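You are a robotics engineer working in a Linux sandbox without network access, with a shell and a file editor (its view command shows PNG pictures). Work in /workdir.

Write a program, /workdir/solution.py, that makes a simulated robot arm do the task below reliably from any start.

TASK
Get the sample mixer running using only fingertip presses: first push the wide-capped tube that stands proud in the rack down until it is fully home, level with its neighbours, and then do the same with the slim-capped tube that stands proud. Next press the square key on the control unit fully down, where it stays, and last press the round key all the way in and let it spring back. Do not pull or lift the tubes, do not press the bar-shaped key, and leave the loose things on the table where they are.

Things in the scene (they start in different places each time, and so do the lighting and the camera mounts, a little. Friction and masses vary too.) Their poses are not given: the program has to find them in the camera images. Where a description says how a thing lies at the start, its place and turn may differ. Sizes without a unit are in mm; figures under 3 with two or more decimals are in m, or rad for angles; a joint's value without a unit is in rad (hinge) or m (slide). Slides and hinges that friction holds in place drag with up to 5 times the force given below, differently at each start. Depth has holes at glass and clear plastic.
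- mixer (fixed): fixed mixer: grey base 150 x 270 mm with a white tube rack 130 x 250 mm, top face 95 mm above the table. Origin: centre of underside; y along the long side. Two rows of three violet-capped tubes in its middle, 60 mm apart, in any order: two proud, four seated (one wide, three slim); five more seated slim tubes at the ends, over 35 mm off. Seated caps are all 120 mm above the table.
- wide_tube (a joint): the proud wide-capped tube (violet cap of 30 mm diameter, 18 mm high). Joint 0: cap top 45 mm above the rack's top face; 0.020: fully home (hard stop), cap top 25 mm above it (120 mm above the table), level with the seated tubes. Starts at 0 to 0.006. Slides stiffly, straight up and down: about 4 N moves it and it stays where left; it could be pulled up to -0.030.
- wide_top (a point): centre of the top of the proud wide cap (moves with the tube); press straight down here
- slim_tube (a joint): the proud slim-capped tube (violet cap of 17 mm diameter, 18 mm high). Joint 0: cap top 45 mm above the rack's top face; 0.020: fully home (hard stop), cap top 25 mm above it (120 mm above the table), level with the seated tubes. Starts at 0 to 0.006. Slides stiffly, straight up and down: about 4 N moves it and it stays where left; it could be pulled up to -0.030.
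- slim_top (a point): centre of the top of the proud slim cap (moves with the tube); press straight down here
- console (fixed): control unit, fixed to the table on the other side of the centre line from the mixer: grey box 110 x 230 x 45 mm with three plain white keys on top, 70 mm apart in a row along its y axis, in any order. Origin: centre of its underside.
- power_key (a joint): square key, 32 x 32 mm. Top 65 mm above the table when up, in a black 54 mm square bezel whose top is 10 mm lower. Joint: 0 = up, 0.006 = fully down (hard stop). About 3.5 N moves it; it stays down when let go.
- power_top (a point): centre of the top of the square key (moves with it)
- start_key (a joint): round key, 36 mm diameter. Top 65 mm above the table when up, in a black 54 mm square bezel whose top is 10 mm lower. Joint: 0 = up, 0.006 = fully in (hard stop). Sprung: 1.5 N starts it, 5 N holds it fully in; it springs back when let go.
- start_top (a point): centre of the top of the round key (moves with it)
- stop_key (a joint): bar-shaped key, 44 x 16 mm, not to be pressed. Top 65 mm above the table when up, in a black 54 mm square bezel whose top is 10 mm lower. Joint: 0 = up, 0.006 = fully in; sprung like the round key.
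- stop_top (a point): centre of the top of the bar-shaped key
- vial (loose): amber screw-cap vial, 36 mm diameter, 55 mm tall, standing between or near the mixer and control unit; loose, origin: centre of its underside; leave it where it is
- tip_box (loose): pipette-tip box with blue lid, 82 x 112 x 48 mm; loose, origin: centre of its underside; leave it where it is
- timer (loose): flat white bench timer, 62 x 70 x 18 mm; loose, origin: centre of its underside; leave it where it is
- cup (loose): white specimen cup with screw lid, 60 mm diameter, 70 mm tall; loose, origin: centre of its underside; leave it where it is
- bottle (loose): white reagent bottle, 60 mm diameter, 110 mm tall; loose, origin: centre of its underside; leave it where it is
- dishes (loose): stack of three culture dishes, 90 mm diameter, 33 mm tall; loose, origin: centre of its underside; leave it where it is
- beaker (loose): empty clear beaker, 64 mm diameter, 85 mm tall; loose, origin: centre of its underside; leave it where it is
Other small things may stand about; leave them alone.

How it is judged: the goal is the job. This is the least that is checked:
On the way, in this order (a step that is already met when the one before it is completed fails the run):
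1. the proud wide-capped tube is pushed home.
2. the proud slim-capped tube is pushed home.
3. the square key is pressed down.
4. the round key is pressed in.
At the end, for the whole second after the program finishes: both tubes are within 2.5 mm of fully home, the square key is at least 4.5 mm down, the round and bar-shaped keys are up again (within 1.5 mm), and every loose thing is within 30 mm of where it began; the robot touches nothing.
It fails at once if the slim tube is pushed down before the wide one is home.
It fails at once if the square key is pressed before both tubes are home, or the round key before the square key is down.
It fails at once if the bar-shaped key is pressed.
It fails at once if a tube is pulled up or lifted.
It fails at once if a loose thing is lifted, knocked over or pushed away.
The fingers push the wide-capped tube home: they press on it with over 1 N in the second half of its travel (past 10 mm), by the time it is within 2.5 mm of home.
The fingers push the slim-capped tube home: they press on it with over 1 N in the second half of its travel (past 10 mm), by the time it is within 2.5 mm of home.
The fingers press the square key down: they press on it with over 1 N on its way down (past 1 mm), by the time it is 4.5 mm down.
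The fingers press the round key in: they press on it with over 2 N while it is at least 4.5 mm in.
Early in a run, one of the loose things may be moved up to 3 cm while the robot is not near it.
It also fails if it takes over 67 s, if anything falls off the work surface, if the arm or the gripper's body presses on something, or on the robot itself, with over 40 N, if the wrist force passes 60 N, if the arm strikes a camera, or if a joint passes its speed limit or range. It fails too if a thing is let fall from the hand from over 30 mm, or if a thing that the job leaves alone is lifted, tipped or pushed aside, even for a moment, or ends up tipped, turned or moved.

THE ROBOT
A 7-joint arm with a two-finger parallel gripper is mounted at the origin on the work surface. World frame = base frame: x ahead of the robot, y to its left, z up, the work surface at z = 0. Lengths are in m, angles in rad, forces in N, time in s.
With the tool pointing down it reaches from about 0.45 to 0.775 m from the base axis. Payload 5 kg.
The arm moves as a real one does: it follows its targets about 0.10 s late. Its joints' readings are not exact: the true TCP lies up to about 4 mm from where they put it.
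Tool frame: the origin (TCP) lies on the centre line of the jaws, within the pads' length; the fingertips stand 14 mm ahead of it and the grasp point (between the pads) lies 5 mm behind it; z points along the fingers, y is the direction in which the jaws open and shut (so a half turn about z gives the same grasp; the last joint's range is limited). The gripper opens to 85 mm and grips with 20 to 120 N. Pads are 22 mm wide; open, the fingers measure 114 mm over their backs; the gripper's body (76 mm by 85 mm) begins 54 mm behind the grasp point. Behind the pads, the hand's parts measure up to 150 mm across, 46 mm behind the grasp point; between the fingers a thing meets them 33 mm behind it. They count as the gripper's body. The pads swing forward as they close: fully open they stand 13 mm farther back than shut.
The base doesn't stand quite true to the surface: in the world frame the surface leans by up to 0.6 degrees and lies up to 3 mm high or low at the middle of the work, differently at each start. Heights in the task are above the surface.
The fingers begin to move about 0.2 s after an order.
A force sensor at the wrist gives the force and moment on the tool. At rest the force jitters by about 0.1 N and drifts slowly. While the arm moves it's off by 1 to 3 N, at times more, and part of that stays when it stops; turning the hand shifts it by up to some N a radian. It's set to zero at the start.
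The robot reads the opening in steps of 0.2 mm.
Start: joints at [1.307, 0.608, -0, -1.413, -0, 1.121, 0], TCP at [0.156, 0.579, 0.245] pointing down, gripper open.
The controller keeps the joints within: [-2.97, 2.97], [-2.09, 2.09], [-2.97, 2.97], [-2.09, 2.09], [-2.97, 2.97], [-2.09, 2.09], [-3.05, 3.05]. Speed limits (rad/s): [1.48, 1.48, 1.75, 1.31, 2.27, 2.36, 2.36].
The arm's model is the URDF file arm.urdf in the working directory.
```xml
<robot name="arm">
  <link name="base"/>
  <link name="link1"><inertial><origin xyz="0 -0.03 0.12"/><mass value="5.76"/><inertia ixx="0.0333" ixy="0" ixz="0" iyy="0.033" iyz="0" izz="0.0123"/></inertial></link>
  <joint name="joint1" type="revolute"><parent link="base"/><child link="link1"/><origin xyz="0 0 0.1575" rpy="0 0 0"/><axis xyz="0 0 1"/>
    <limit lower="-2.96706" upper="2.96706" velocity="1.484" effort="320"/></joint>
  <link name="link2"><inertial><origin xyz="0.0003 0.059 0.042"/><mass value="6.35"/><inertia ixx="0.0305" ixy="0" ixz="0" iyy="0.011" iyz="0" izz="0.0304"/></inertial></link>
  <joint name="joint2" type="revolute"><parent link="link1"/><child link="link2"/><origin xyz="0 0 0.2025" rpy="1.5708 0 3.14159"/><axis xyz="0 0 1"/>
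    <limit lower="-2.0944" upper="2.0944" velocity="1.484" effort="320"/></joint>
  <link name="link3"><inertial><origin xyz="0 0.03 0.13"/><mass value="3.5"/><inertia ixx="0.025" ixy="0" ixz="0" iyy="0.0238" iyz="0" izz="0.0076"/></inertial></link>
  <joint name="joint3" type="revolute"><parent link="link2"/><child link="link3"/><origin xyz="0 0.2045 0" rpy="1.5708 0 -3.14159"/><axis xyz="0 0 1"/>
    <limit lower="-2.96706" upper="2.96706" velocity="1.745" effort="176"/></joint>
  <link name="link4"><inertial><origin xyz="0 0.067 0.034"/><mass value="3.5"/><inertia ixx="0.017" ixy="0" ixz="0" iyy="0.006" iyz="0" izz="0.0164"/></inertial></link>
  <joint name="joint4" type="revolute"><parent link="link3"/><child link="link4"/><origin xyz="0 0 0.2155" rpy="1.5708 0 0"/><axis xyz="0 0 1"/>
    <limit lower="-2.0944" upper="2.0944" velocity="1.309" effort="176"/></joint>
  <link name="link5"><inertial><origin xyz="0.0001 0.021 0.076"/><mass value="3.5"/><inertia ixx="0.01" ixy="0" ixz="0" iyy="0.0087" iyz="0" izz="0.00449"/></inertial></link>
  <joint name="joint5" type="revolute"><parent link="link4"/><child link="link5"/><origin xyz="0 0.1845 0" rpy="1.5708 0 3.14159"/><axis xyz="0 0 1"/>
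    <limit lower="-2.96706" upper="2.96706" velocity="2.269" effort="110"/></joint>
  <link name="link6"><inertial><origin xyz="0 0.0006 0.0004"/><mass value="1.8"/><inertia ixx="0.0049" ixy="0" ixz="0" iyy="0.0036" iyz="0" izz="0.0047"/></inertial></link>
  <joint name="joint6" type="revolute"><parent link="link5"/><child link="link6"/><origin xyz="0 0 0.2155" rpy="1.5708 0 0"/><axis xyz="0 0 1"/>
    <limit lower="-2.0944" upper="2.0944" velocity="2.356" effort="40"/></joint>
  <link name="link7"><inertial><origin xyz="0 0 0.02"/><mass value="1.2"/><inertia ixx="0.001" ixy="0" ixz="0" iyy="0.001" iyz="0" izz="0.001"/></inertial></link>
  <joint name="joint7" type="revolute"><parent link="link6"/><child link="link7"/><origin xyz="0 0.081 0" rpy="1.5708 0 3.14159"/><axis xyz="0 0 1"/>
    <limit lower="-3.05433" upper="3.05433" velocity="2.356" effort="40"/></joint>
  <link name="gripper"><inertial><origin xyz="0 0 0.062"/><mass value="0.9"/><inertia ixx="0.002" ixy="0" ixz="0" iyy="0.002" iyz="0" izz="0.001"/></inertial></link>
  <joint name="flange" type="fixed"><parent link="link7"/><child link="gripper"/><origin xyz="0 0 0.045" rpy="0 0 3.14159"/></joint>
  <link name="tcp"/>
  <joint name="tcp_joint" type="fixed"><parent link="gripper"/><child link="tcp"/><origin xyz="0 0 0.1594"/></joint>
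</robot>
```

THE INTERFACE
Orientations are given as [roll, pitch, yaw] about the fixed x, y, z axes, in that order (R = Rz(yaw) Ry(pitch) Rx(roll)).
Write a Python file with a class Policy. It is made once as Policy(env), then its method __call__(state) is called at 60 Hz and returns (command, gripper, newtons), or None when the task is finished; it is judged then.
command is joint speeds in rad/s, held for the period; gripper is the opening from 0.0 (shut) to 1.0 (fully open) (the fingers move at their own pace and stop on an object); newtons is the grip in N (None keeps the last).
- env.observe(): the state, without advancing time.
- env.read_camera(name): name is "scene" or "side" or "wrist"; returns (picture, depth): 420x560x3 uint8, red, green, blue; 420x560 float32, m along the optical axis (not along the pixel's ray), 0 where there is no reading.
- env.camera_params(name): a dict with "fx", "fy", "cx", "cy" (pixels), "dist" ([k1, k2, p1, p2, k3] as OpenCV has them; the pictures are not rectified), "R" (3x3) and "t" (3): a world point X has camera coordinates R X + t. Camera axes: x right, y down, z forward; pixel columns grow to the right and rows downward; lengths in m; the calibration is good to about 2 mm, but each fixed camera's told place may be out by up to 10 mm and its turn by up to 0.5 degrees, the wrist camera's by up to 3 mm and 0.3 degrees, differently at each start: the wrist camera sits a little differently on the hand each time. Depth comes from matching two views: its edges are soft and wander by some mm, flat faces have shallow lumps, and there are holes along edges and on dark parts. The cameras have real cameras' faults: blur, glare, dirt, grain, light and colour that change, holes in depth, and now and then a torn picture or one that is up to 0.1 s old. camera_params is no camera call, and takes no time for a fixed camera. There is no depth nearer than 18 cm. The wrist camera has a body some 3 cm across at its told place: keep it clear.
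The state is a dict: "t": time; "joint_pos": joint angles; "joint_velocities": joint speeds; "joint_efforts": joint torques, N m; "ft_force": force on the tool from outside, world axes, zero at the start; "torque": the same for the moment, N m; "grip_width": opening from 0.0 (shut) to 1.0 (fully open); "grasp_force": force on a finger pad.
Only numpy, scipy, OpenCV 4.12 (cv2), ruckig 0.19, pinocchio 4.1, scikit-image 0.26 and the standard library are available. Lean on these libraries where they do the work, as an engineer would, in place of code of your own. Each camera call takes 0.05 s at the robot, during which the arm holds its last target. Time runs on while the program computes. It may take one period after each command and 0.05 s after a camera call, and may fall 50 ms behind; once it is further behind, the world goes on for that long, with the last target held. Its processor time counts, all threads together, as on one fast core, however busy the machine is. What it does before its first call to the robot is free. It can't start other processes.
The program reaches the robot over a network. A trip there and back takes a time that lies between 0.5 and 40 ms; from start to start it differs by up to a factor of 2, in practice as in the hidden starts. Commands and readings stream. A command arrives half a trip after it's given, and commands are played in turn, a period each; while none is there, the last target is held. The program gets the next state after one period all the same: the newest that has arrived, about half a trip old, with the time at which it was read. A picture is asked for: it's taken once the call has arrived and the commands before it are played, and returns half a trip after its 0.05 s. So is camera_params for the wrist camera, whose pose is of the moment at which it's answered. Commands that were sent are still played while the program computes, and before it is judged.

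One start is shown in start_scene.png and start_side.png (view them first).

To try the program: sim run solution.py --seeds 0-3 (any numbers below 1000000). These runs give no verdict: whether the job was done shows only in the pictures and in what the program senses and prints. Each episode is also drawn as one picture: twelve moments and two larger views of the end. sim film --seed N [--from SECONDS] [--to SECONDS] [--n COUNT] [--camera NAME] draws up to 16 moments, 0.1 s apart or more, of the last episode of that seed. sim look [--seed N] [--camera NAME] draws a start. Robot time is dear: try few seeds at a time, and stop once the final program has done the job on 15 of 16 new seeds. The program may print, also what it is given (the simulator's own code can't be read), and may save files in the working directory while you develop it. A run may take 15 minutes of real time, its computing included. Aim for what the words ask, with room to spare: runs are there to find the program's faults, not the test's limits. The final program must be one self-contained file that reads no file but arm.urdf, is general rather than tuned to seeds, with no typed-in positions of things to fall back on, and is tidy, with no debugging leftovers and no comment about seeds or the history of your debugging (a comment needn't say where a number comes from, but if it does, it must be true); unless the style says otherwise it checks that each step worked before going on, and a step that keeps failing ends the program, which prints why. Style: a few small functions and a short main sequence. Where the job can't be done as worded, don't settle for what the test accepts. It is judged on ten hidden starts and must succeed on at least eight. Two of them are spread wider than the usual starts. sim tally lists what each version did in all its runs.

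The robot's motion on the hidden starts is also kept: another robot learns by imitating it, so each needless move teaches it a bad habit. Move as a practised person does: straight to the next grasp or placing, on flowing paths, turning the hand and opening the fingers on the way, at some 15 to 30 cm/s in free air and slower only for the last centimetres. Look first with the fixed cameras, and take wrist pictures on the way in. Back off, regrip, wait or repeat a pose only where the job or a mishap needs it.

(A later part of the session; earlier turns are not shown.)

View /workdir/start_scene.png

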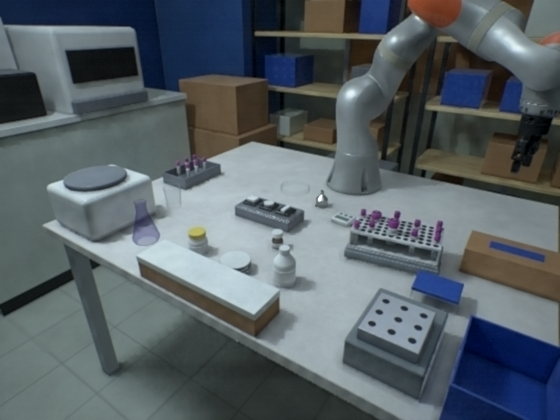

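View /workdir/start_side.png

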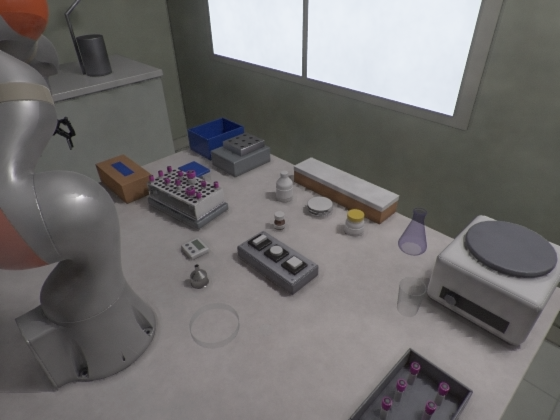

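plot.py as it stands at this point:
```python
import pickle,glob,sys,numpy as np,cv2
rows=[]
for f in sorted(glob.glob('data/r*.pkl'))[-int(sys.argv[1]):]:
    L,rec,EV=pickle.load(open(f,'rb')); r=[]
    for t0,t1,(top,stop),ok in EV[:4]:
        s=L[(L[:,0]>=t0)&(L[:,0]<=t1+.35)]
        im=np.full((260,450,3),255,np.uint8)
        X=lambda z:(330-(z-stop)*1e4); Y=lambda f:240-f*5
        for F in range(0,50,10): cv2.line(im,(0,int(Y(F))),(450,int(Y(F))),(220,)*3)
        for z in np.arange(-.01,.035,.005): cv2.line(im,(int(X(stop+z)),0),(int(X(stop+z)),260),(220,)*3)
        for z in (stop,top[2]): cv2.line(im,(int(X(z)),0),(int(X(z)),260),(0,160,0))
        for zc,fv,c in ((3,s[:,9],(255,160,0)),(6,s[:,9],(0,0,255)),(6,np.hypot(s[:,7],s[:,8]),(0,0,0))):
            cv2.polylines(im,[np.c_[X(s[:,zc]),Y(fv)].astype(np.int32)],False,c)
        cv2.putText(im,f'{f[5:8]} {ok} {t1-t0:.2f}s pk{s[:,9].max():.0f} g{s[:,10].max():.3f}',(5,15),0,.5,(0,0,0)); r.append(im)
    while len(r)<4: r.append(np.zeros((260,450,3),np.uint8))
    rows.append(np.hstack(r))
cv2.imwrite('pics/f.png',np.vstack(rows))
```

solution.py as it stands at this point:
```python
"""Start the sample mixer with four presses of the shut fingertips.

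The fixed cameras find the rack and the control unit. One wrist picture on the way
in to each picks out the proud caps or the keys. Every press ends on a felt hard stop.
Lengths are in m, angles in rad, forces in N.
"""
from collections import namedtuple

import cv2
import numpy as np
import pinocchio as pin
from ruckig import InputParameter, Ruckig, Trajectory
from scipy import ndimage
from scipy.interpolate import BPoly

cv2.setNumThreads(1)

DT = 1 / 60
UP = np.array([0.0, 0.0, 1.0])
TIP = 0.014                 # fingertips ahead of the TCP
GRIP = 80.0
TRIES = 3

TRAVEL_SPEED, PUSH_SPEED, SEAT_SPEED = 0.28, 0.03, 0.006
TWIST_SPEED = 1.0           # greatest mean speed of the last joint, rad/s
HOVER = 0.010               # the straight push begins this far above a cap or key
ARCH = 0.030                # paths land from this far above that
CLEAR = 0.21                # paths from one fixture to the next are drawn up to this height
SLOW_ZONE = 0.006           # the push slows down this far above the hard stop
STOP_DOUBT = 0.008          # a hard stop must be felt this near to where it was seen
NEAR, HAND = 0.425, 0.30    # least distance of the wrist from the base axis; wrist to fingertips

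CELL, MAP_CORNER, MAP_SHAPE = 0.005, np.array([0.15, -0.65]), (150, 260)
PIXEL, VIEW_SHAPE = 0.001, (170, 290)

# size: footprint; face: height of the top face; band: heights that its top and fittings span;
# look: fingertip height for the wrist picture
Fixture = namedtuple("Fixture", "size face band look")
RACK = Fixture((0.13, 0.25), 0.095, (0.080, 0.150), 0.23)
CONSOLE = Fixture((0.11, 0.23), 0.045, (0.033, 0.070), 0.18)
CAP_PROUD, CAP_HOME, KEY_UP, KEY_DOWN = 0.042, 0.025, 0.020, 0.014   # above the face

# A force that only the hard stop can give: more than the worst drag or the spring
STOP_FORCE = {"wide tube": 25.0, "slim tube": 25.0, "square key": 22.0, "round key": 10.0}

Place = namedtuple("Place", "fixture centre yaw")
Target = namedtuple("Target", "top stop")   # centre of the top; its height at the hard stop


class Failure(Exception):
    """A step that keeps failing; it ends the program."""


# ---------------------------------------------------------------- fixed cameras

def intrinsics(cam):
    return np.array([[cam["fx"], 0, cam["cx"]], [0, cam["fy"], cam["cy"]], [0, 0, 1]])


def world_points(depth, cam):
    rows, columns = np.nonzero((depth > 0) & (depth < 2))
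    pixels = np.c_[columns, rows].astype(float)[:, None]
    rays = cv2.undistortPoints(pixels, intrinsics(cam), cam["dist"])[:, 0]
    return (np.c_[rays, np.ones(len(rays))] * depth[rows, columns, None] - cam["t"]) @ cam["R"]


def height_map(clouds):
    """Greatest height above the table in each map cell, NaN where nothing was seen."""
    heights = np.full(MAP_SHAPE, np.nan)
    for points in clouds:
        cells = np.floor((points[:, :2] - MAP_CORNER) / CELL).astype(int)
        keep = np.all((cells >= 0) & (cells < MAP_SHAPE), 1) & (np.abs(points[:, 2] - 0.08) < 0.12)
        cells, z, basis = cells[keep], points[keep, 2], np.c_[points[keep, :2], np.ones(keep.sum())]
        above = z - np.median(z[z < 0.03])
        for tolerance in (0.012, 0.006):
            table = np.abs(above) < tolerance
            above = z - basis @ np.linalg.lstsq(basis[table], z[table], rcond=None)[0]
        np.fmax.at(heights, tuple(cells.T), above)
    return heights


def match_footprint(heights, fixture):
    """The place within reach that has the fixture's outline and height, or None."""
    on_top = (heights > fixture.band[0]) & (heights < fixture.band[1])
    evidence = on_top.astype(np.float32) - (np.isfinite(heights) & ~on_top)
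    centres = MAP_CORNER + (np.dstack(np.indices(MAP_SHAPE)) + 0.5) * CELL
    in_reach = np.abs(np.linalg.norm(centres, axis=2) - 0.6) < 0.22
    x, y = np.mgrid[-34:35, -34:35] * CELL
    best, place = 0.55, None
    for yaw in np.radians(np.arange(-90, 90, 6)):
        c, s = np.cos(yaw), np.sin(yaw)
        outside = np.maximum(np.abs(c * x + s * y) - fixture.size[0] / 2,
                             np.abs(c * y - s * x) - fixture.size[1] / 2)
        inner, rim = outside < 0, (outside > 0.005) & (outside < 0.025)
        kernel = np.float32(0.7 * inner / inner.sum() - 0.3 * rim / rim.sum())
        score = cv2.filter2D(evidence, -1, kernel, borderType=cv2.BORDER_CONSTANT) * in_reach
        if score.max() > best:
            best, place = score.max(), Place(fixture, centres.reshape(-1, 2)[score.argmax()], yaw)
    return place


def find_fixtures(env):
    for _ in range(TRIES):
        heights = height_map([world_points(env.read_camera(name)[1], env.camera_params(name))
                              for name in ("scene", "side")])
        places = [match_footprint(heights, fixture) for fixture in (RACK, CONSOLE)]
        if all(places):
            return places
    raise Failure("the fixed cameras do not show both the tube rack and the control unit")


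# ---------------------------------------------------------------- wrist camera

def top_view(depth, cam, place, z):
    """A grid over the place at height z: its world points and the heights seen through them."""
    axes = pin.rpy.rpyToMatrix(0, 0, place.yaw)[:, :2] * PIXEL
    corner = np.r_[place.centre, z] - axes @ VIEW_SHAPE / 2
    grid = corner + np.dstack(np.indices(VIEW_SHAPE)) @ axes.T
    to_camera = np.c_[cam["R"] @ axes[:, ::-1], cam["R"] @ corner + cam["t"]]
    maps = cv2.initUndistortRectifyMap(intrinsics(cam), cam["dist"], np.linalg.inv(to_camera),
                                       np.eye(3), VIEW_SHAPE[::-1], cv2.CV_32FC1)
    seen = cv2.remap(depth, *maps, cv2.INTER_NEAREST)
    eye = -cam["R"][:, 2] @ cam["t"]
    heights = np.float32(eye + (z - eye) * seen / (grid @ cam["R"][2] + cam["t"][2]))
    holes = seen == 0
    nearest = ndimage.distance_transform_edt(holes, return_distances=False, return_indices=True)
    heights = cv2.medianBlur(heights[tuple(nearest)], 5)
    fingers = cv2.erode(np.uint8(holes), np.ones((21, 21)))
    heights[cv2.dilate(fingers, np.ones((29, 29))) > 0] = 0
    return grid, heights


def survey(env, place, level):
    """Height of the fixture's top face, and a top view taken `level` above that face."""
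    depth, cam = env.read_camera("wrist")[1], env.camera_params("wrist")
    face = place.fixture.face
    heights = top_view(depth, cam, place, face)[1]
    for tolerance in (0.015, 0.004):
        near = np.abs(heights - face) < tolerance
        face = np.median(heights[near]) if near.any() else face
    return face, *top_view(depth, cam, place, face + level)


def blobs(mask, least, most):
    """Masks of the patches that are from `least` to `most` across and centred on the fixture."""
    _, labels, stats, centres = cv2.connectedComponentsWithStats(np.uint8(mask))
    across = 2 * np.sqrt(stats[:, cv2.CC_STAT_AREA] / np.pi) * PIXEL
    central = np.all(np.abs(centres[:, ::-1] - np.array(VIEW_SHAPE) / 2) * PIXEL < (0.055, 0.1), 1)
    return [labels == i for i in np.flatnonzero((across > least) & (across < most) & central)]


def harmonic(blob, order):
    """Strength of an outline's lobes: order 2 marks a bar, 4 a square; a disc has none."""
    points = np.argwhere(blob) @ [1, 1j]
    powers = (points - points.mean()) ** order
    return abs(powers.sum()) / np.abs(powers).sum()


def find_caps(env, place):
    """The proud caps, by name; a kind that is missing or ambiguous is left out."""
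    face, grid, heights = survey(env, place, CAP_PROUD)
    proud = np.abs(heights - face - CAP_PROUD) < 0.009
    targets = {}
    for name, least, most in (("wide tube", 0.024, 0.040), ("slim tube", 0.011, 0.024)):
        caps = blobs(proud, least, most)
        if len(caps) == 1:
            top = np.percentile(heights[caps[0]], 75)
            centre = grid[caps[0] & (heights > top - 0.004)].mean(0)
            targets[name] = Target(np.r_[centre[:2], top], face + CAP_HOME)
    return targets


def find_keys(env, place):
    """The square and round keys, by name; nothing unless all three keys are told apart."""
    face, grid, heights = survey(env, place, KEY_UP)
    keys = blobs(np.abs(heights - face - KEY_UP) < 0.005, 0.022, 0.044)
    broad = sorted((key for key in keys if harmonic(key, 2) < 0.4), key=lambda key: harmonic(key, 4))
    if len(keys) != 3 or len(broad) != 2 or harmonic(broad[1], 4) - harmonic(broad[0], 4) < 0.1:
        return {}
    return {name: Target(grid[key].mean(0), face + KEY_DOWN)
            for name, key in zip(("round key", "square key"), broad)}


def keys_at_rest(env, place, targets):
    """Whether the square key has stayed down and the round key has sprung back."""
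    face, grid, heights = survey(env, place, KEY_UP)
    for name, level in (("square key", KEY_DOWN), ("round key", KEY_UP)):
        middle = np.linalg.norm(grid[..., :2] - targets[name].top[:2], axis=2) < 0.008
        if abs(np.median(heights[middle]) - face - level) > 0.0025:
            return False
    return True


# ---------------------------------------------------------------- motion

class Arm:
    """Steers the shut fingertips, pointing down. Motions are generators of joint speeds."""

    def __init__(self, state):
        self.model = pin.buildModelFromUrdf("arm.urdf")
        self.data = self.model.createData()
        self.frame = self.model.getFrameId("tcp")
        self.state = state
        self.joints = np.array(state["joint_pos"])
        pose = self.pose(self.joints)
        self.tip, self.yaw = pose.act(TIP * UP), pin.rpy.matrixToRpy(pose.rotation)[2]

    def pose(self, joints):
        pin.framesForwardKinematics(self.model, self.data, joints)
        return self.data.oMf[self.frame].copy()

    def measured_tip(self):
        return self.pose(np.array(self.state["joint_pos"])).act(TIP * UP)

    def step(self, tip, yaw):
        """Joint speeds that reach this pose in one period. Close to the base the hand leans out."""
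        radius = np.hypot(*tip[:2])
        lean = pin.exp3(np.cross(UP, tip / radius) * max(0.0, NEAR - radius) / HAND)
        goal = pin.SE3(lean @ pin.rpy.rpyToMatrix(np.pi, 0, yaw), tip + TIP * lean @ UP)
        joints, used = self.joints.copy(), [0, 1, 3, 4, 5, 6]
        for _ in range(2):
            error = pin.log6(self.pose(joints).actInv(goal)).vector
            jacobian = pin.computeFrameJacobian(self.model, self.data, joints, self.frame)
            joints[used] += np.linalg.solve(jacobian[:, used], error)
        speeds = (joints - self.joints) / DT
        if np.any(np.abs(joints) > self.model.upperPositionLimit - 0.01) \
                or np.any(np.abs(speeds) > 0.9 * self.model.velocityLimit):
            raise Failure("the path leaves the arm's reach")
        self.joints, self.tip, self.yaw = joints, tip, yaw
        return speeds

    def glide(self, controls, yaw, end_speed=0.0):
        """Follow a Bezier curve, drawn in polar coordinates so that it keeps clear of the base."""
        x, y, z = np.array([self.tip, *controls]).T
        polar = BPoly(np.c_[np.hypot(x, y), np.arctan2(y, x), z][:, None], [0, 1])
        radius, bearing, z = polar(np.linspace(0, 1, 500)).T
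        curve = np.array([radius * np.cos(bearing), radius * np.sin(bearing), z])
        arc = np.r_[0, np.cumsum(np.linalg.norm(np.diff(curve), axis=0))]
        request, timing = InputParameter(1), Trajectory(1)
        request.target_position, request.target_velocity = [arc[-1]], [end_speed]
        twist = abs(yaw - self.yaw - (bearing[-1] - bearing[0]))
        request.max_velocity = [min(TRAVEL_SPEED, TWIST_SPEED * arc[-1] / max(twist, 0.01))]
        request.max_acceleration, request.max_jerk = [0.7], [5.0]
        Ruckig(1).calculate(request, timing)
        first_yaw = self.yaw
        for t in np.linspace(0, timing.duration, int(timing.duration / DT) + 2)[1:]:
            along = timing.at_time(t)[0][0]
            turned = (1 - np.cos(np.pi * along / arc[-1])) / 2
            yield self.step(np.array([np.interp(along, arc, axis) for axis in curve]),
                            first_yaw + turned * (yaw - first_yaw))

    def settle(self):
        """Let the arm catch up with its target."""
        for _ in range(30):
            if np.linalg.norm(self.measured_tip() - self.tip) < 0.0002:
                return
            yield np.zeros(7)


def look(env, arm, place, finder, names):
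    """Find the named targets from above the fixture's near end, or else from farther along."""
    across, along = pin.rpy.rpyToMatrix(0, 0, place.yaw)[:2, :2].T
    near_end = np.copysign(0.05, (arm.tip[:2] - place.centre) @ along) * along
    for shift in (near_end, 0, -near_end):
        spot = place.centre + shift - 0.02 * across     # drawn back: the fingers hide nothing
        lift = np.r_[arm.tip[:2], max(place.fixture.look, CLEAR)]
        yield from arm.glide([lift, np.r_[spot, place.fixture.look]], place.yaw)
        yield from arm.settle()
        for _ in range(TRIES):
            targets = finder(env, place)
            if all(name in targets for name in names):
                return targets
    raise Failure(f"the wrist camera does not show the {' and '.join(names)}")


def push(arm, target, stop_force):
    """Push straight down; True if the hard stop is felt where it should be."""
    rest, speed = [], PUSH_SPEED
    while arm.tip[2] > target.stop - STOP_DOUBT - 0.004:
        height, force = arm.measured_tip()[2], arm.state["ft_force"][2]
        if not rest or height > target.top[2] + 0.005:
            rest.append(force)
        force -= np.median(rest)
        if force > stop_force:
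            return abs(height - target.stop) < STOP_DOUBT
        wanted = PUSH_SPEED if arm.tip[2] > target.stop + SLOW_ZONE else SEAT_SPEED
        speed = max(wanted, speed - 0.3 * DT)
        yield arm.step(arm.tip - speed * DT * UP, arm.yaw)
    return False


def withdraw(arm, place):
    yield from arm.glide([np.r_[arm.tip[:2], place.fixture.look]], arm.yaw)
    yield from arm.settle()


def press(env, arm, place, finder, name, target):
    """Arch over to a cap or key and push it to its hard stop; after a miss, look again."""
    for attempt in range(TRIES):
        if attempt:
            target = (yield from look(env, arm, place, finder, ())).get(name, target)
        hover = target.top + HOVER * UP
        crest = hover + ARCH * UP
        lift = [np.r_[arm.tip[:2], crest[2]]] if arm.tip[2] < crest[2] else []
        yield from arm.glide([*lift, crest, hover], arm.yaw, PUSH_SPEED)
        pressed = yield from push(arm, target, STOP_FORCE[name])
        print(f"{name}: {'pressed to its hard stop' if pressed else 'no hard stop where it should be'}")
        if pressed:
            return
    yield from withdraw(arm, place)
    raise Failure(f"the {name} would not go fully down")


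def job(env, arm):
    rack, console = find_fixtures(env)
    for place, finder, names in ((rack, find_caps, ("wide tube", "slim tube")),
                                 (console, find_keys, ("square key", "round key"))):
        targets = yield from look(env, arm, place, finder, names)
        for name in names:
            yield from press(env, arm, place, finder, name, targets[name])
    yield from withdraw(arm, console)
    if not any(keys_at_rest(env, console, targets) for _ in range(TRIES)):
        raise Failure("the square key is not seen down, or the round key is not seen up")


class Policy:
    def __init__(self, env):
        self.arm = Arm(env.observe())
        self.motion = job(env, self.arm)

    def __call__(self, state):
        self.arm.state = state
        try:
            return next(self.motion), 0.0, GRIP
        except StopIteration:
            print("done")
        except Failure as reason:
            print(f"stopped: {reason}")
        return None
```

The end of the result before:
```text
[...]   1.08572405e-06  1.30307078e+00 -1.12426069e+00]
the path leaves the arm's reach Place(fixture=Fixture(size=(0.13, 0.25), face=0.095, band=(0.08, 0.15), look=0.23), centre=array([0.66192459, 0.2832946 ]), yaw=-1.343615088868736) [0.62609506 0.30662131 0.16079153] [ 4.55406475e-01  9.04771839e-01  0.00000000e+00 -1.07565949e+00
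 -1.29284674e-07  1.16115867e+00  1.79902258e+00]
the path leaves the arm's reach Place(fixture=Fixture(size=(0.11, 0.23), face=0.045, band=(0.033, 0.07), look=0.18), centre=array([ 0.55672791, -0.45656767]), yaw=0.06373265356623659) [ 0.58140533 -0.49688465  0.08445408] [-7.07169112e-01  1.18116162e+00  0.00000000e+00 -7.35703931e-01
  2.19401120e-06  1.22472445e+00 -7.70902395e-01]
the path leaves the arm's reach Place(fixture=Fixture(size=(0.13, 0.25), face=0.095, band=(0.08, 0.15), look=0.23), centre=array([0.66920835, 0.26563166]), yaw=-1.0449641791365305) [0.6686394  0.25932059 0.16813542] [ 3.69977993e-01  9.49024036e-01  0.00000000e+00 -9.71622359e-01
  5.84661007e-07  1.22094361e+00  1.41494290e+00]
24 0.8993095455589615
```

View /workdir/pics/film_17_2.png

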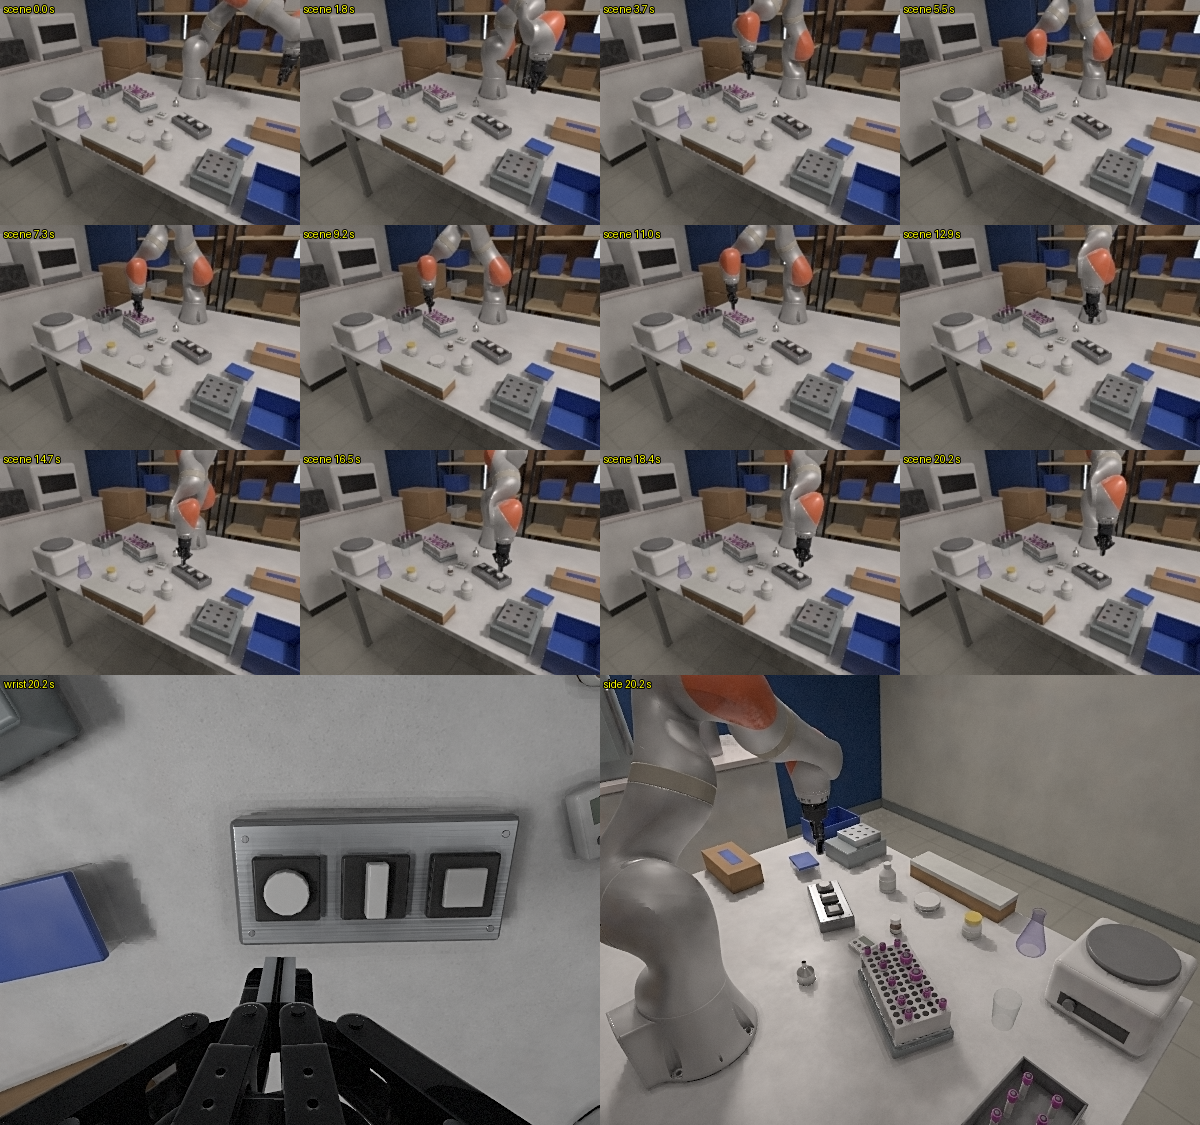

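```bash
cd /workdir; python3 - <<'E'
s=open('solution.py').read()
a=s.index('    def step('); b=s.index('    def settle(')
s=s[:a]+'''    def solve(self, tip, yaw, guess):
        """Joint angles for a pose near to `guess`. Close to the base the hand leans outward."""
        radius = np.hypot(*tip[:2])
        lean = pin.exp3(np.cross(tip / radius, UP) * -max(0.0, NEAR - radius) / HAND)
        goal = pin.SE3(lean @ pin.rpy.rpyToMatrix(np.pi, 0, yaw), tip + TIP * lean @ UP)
        joints, used = guess.copy(), [0, 1, 3, 4, 5, 6]
        for _ in range(2):
            error = pin.log6(self.pose(joints).actInv(goal)).vector
            jacobian = pin.computeFrameJacobian(self.model, self.data, joints, self.frame)
            joints[used] += np.linalg.solve(jacobian[:, used], error)
        if np.any(np.abs(joints) > self.model.upperPositionLimit - 0.01):
            raise Failure("the path leaves the arm's reach")
        return joints

    def step(self, tip, yaw):
        """Joint speeds that bring the arm's target to this pose in one period."""
        before = self.joints
        self.joints, self.tip, self.yaw = self.solve(tip, yaw, before), tip, yaw
        return (self.joints - before) / DT

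    def top_speed(self, path, length):
        """The travel speed, lowered where a joint would come near to its speed limit."""
        joints, spacing = [self.joints], length / 25
        for i in range(1, 26):
            joints.append(self.solve(*path(i * spacing), joints[-1]))
        load = np.abs(np.diff(joints, axis=0)) / spacing / self.model.velocityLimit
        return min(TRAVEL_SPEED, JOINT_SHARE / load.max())

    def glide(self, controls, yaw, end_speed=0.0):
        """Follow a curve from here to the last control point, turning the hand on the way."""
        path, length = bezier_path([self.tip, *controls], self.yaw, yaw)
        request, timing = InputParameter(1), Trajectory(1)
        request.target_position, request.target_velocity = [length], [end_speed]
        request.max_velocity = [self.top_speed(path, length)]
        request.max_acceleration, request.max_jerk = [0.7], [5.0]
        Ruckig(1).calculate(request, timing)
        for t in np.linspace(0, timing.duration, int(timing.duration / DT) + 2)[1:]:
            yield self.step(*path(timing.at_time(t)[0][0]))

'''+s[b:]
s=s.replace("np.cross(tip / radius, UP) * -max(0.0, NEAR - radius) / HAND","np.cross(UP, tip / radius) * max(0.0, NEAR - radius) / HAND")
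s=s.replace('''class Arm:''','''def bezier_path(controls, first_yaw, last_yaw):
    """A function from distance to (tip, yaw), and its length; polar, to keep clear of the base."""
    x, y, z = np.transpose(controls)
    polar = BPoly(np.c_[np.hypot(x, y), np.arctan2(y, x), z][:, None], [0, 1])
    radius, bearing, z = polar(np.linspace(0, 1, 500)).T
    curve = np.array([radius * np.cos(bearing), radius * np.sin(bearing), z])
    arc = np.r_[0, np.cumsum(np.linalg.norm(np.diff(curve), axis=0))]

    def path(distance):
        turned = (1 - np.cos(np.pi * distance / arc[-1])) / 2
        tip = np.array([np.interp(distance, arc, axis) for axis in curve])
        return tip, first_yaw + turned * (last_yaw - first_yaw)

    return path, arc[-1]


class Arm:''')
s=s.replace("TWIST_SPEED = 1.0           # greatest mean speed of the last joint, rad/s","JOINT_SHARE = 0.75          # of the joints' speed limits")
open('solution.py','w').write(s)
E
sed -i 's/range(60)/range(150)/' t4.py; python3 t4.py | tail -n +9 | cut -c1-300
```

```text
0 0.7556564206962602
```

```bash
cd /workdir; cat solution.py tail.py > dev.py; sim run dev.py --seeds 20-24 | grep -v drawn; python3 plot.py 5
```

View /workdir/pics/f.png

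```text
seed 20: ran (17.97 s, 0.17 s of it while the program computed)
  peaks (forces smoothed over 0.04 s; joint_speed as a share of its limit): {'wrist_N': 32.82, 'joint_speed': 0.38}
  printed:
    wide tube: pressed to its hard stop
    slim tube: pressed to its hard stop
    square key: pressed to its hard stop
    round key: pressed to its hard stop
    done
    saved 4
seed 21: ran (19.07 s, 0.17 s of it while the program computed)
  peaks (forces smoothed over 0.04 s; joint_speed as a share of its limit): {'wrist_N': 32.85, 'joint_speed': 0.49}
  printed:
    wide tube: pressed to its hard stop
    slim tube: pressed to its hard stop
    square key: pressed to its hard stop
    round key: pressed to its hard stop
    done
    saved 5
seed 22: ran (17.7 s, 0.17 s of it while the program computed)
  peaks (forces smoothed over 0.04 s; joint_speed as a share of its limit): {'wrist_N': 33.48, 'joint_speed': 0.62}
  printed:
    wide tube: pressed to its hard stop
    slim tube: pressed to its hard stop
    square key: pressed to its hard stop
    round key: pressed to its hard stop
    done
    saved 3
seed 23: ran (20.74 s, 0.17 s of it while the program computed)
  peaks (forces smoothed over 0.04 s; joint_speed as a share of its limit): {'wrist_N': 33.01, 'joint_speed': 0.42}
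  printed:
    wide tube: pressed to its hard stop
    slim tube: pressed to its hard stop
    square key: pressed to its hard stop
    round key: pressed to its hard stop
    done
    saved 6
seed 24: ran (16.32 s, 0.17 s of it while the program computed)
  peaks (forces smoothed over 0.04 s; joint_speed as a share of its limit): {'wrist_N': 30.91, 'joint_speed': 0.36}
  printed:
    wide tube: pressed to its hard stop
    slim tube: pressed to its hard stop
    square key: pressed to its hard stop
    round key: pressed to its hard stop
    done
    saved 7
5 run
```

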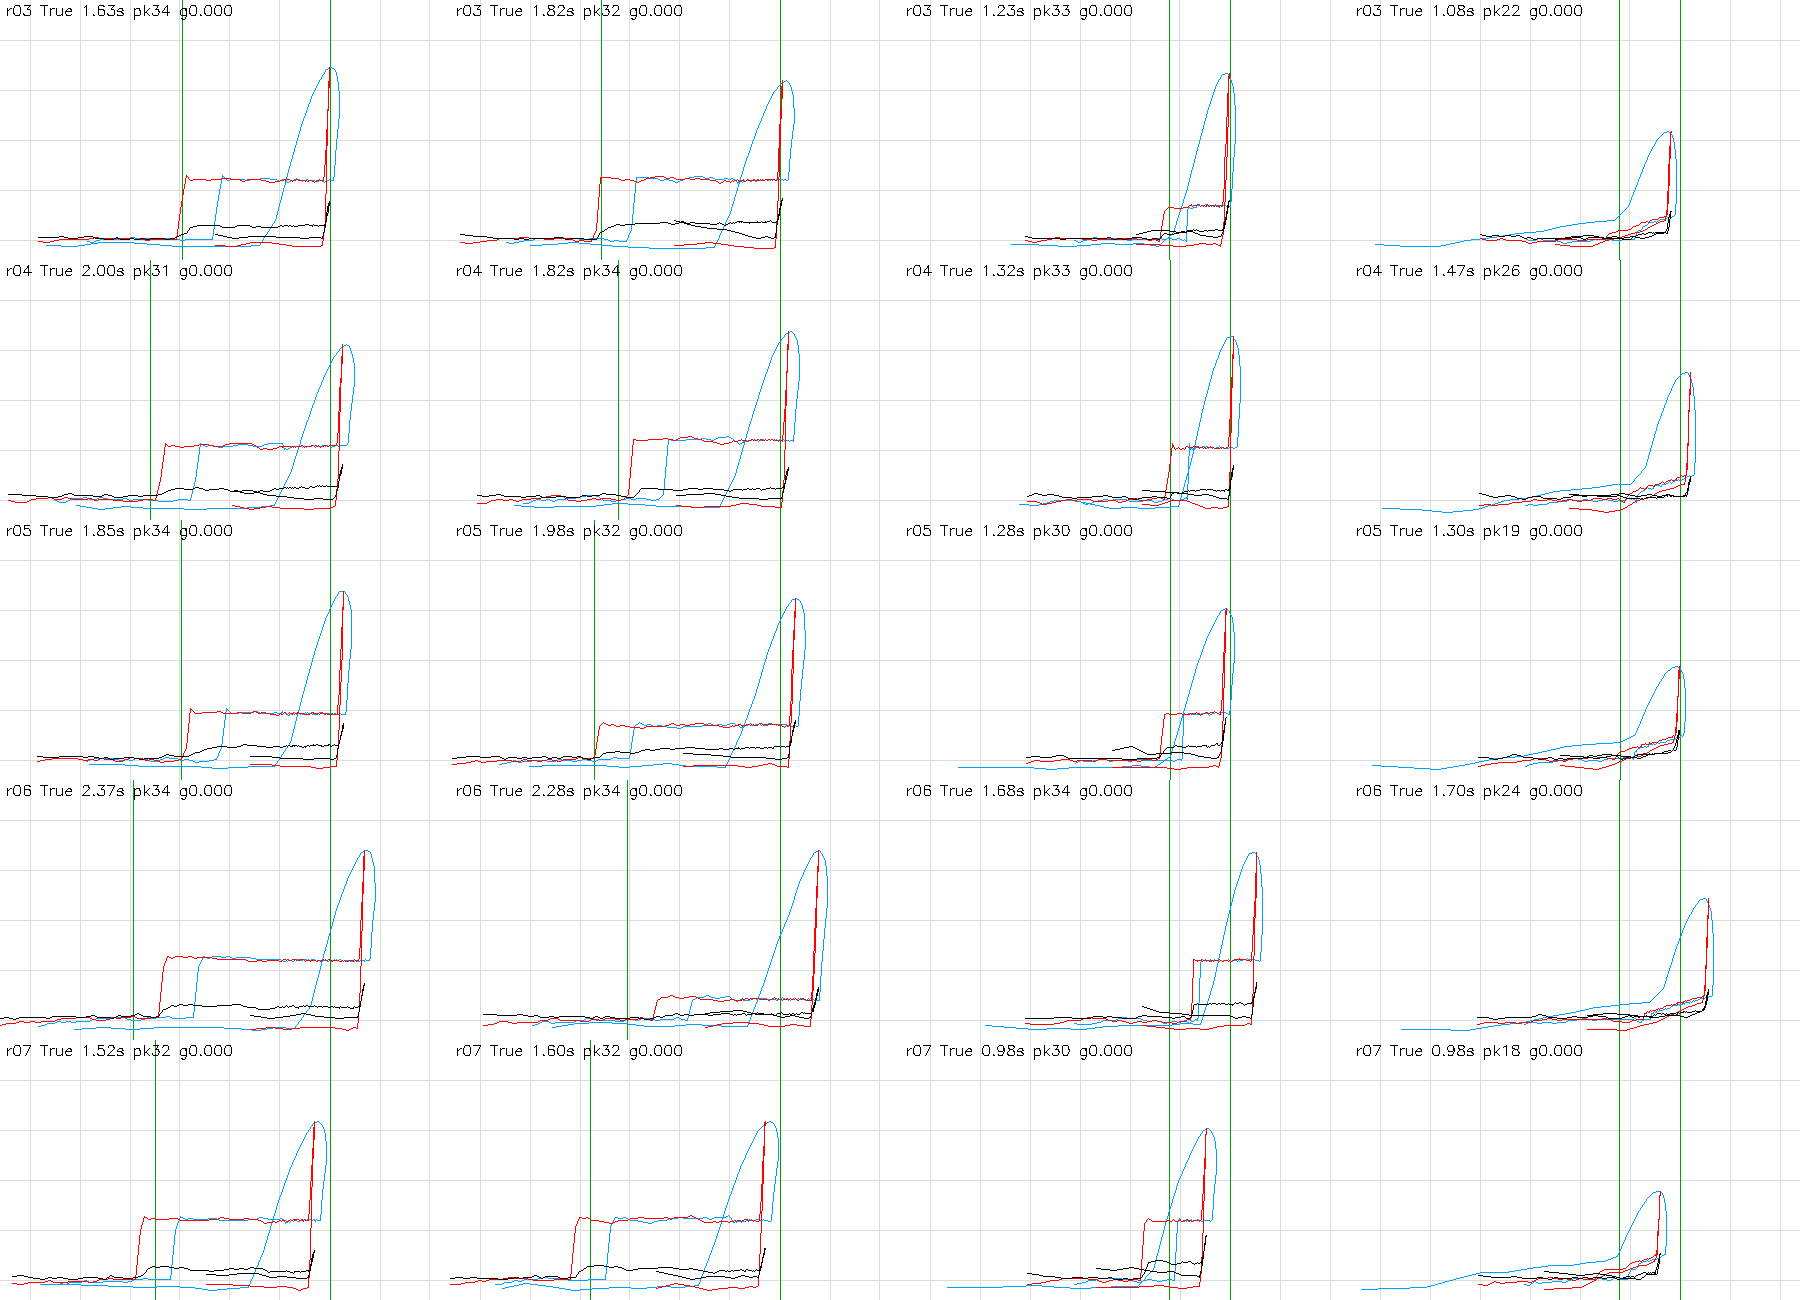

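```bash
cd /workdir; sed -i 's/^SLOW_ZONE = 0.006/SLOW_ZONE = 0.007/' solution.py
cat > t5.py <<'E'
from solution import *
import pickle,glob
class E:
    def __init__(s,rec): s.r=list(rec)
    def read_camera(s,n): return s.r.pop(0)[1]
    def camera_params(s,n): return s.r.pop(0)[1]
for f in sorted(glob.glob('data/r*.pkl')):
    L,rec,EV=pickle.load(open(f,'rb')); e=E(rec); r,c=find_fixtures(e)
    face,g,h=survey(e,r,CAP_PROUD)
    a=[(round(2*np.sqrt(b.sum()/np.pi),1),round(float(np.percentile(h[b],75)-face)*1e3,1),(np.argwhere(b).mean(0)-[85,145]).round().tolist()) for b in blobs(abs(h-face-CAP_PROUD)<.009,.003,.1)]
    face,g,h=survey(e,c,KEY_UP)
    k=[(round(2*np.sqrt(b.sum()/np.pi)),round(float(harmonic(b,4)),2),(np.argwhere(b).mean(0)-[85,145]).round().tolist()) for b in blobs(abs(h-face-KEY_UP)<.005,.003,.1)]
    print(f,len(rec)//2,str(a).replace('np.float64',''),k,[round(x[0],1) for x in EV])
# failure branches with a kinematic stand-in
L,rec,EV=pickle.load(open(f,'rb'))
class Fake:
    def __init__(s,blind): s.blind=blind; s.first={}; [s.first.setdefault(n,r) for n,r in rec]
    def observe(s): return {'joint_pos':np.array([1.307,.608,0,-1.413,0,1.121,0])}
    def read_camera(s,n): p,d=s.first[n]; return p,d*(n not in s.blind)
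    def camera_params(s,n): return s.first[n+'_p']
for blind in ([],['wrist'],['side'],['scene']):
    p=Policy(Fake(blind)); n=0
    while p({'joint_pos':p.arm.joints,'ft_force':np.zeros(3)}) is not None: n+=1
    print(blind,n/60,p.arm.tip)
E
python3 t5.py; sim film --seed 24 --from 5.6 --to 7.4 --n 9 --camera wrist
```

```text
data/r00.pkl 4 [((17.6), 40.0, [-32.0, -67.0]), ((28.9), 41.0, [26.0, -8.0])] [(29, 0.52, [-10.0, 72.0]), (36, 0.36, [-7.0, 3.0]), (36, 0.02, [-4.0, -66.0])] [4.1, 7.1, 11.7, 14.2]
data/r01.pkl 4 [((29.3), 43.8, [17.0, 36.0]), ((17.1), 40.3, [23.0, -80.0])] [(29, 0.51, [-4.0, -15.0]), (35, 0.04, [-5.0, 54.0]), (35, 0.39, [-2.0, -84.0])] [5.1, 8.2, 13.8, 16.5]
data/r02.pkl 4 [((29.3), 39.6, [-26.0, 48.0]), ((16.4), 39.1, [-27.0, -68.0])] [(30, 0.51, [-1.0, -2.0]), (37, 0.03, [-3.0, 67.0]), (36, 0.41, [2.0, -71.0])] [5.5, 8.4, 13.8, 16.5]
data/r03.pkl 5 [((29.9), 39.8, [-21.0, -9.0]), ((16.1), 42.8, [38.0, 48.0])] [(30, 0.46, [1.0, -3.0]), (36, 0.05, [-1.0, -72.0]), (35, 0.4, [4.0, 66.0])] [3.9, 6.5, 11.8, 14.2]
data/r04.pkl 5 [((29.4), 42.9, [30.0, 51.0]), ((18.1), 41.1, [35.0, -67.0])] [(36, 0.37, [-8.0, -70.0]), (29, 0.52, [-4.0, -0.0]), (35, 0.02, [-0.0, 69.0])] [3.8, 6.8, 11.7, 14.1]
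data/r05.pkl 5 [((29.6), 39.9, [-26.0, 53.0]), ((16.8), 43.6, [32.0, 52.0])] [(29, 0.5, [6.0, 68.0]), (36, 0.39, [4.0, -70.0]), (36, 0.03, [5.0, -1.0])] [5.4, 8.1, 13.2, 15.3]
data/r06.pkl 5 [((16.6), 40.3, [-26.0, 47.0]), ((29.4), 44.7, [32.0, 47.0])] [(30, 0.5, [2.0, -74.0]), (36, 0.4, [5.0, -5.0]), (35, 0.06, [10.0, 64.0])] [5.5, 8.7, 14.0, 16.6]
data/r07.pkl 5 [((30.6), 42.4, [-27.0, 44.0]), ((17.7), 43.9, [33.0, -14.0])] [(30, 0.48, [-1.0, -69.0]), (36, 0.03, [-3.0, 1.0]), (36, 0.39, [-4.0, 70.0])] [3.9, 6.3, 11.0, 12.9]
wide tube: no hard stop where it should be
wide tube: no hard stop where it should be
wide tube: no hard stop where it should be
stopped: the wide tube would not go fully down
[] 19.166666666666668 [0.58985494 0.22703395 0.23      ]
stopped: the wrist camera does not show the wide tube and slim tube
['wrist'] 4.033333333333333 [0.5975 0.1325 0.23  ]
picture: /workdir/pics/part_0_24.png
Traceback (most recent call last):
  File "/workdir/t5.py", line 23, in <module>
    while p({'joint_pos':p.arm.joints,'ft_force':np.zeros(3)}) is not None: n+=1
          ~^^^^^^^^^^^^^^^^^^^^^^^^^^^^^^^^^^^^^^^^^^^^^^^^^^^
  File "/workdir/solution.py", line 352, in __call__
    return next(self.motion), 0.0, GRIP
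           ~~~~^^^^^^^^^^^^^
  File "/workdir/solution.py", line 333, in job
    rack, console = find_fixtures(env)
                    ~~~~~~~~~~~~~^^^^^
  File "/workdir/solution.py", line 104, in find_fixtures
    heights = height_map([world_points(env.read_camera(name)[1], env.camera_params(name))
                          ~~~~~~~~~~~~^^^^^^^^^^^^^^^^^^^^^^^^^^^^^^^^^^^^^^^^^^^^^^^^^^^
  File "/workdir/solution.py", line 63, in world_points
    rays = cv2.undistortPoints(pixels, intrinsics(cam), cam["dist"])[:, 0]
           ~~~~~~~~~~~~~~~~~~~^^^^^^^^^^^^^^^^^^^^^^^^^^^^^^^^^^^^^^
cv2.error: OpenCV(4.12.0) /io/opencv/modules/calib3d/src/undistort.dispatch.cpp:347: error: (-215:Assertion failed) CV_IS_MAT(_src) && CV_IS_MAT(_dst) && (_src->rows == 1 || _src->cols == 1) && (_dst->rows == 1 || _dst->cols == 1) && _src->cols + _src->rows - 1 == _dst->rows + _dst->cols - 1 && (CV_MAT_TYPE(_src->type) == CV_32FC2 || CV_MAT_TYPE(_src->type) == CV_64FC2) && (CV_MAT_TYPE(_dst->type) == CV_32FC2 || CV_MAT_TYPE(_dst->type) == CV_64FC2) in function 'cvUndistortPointsInternal'
```

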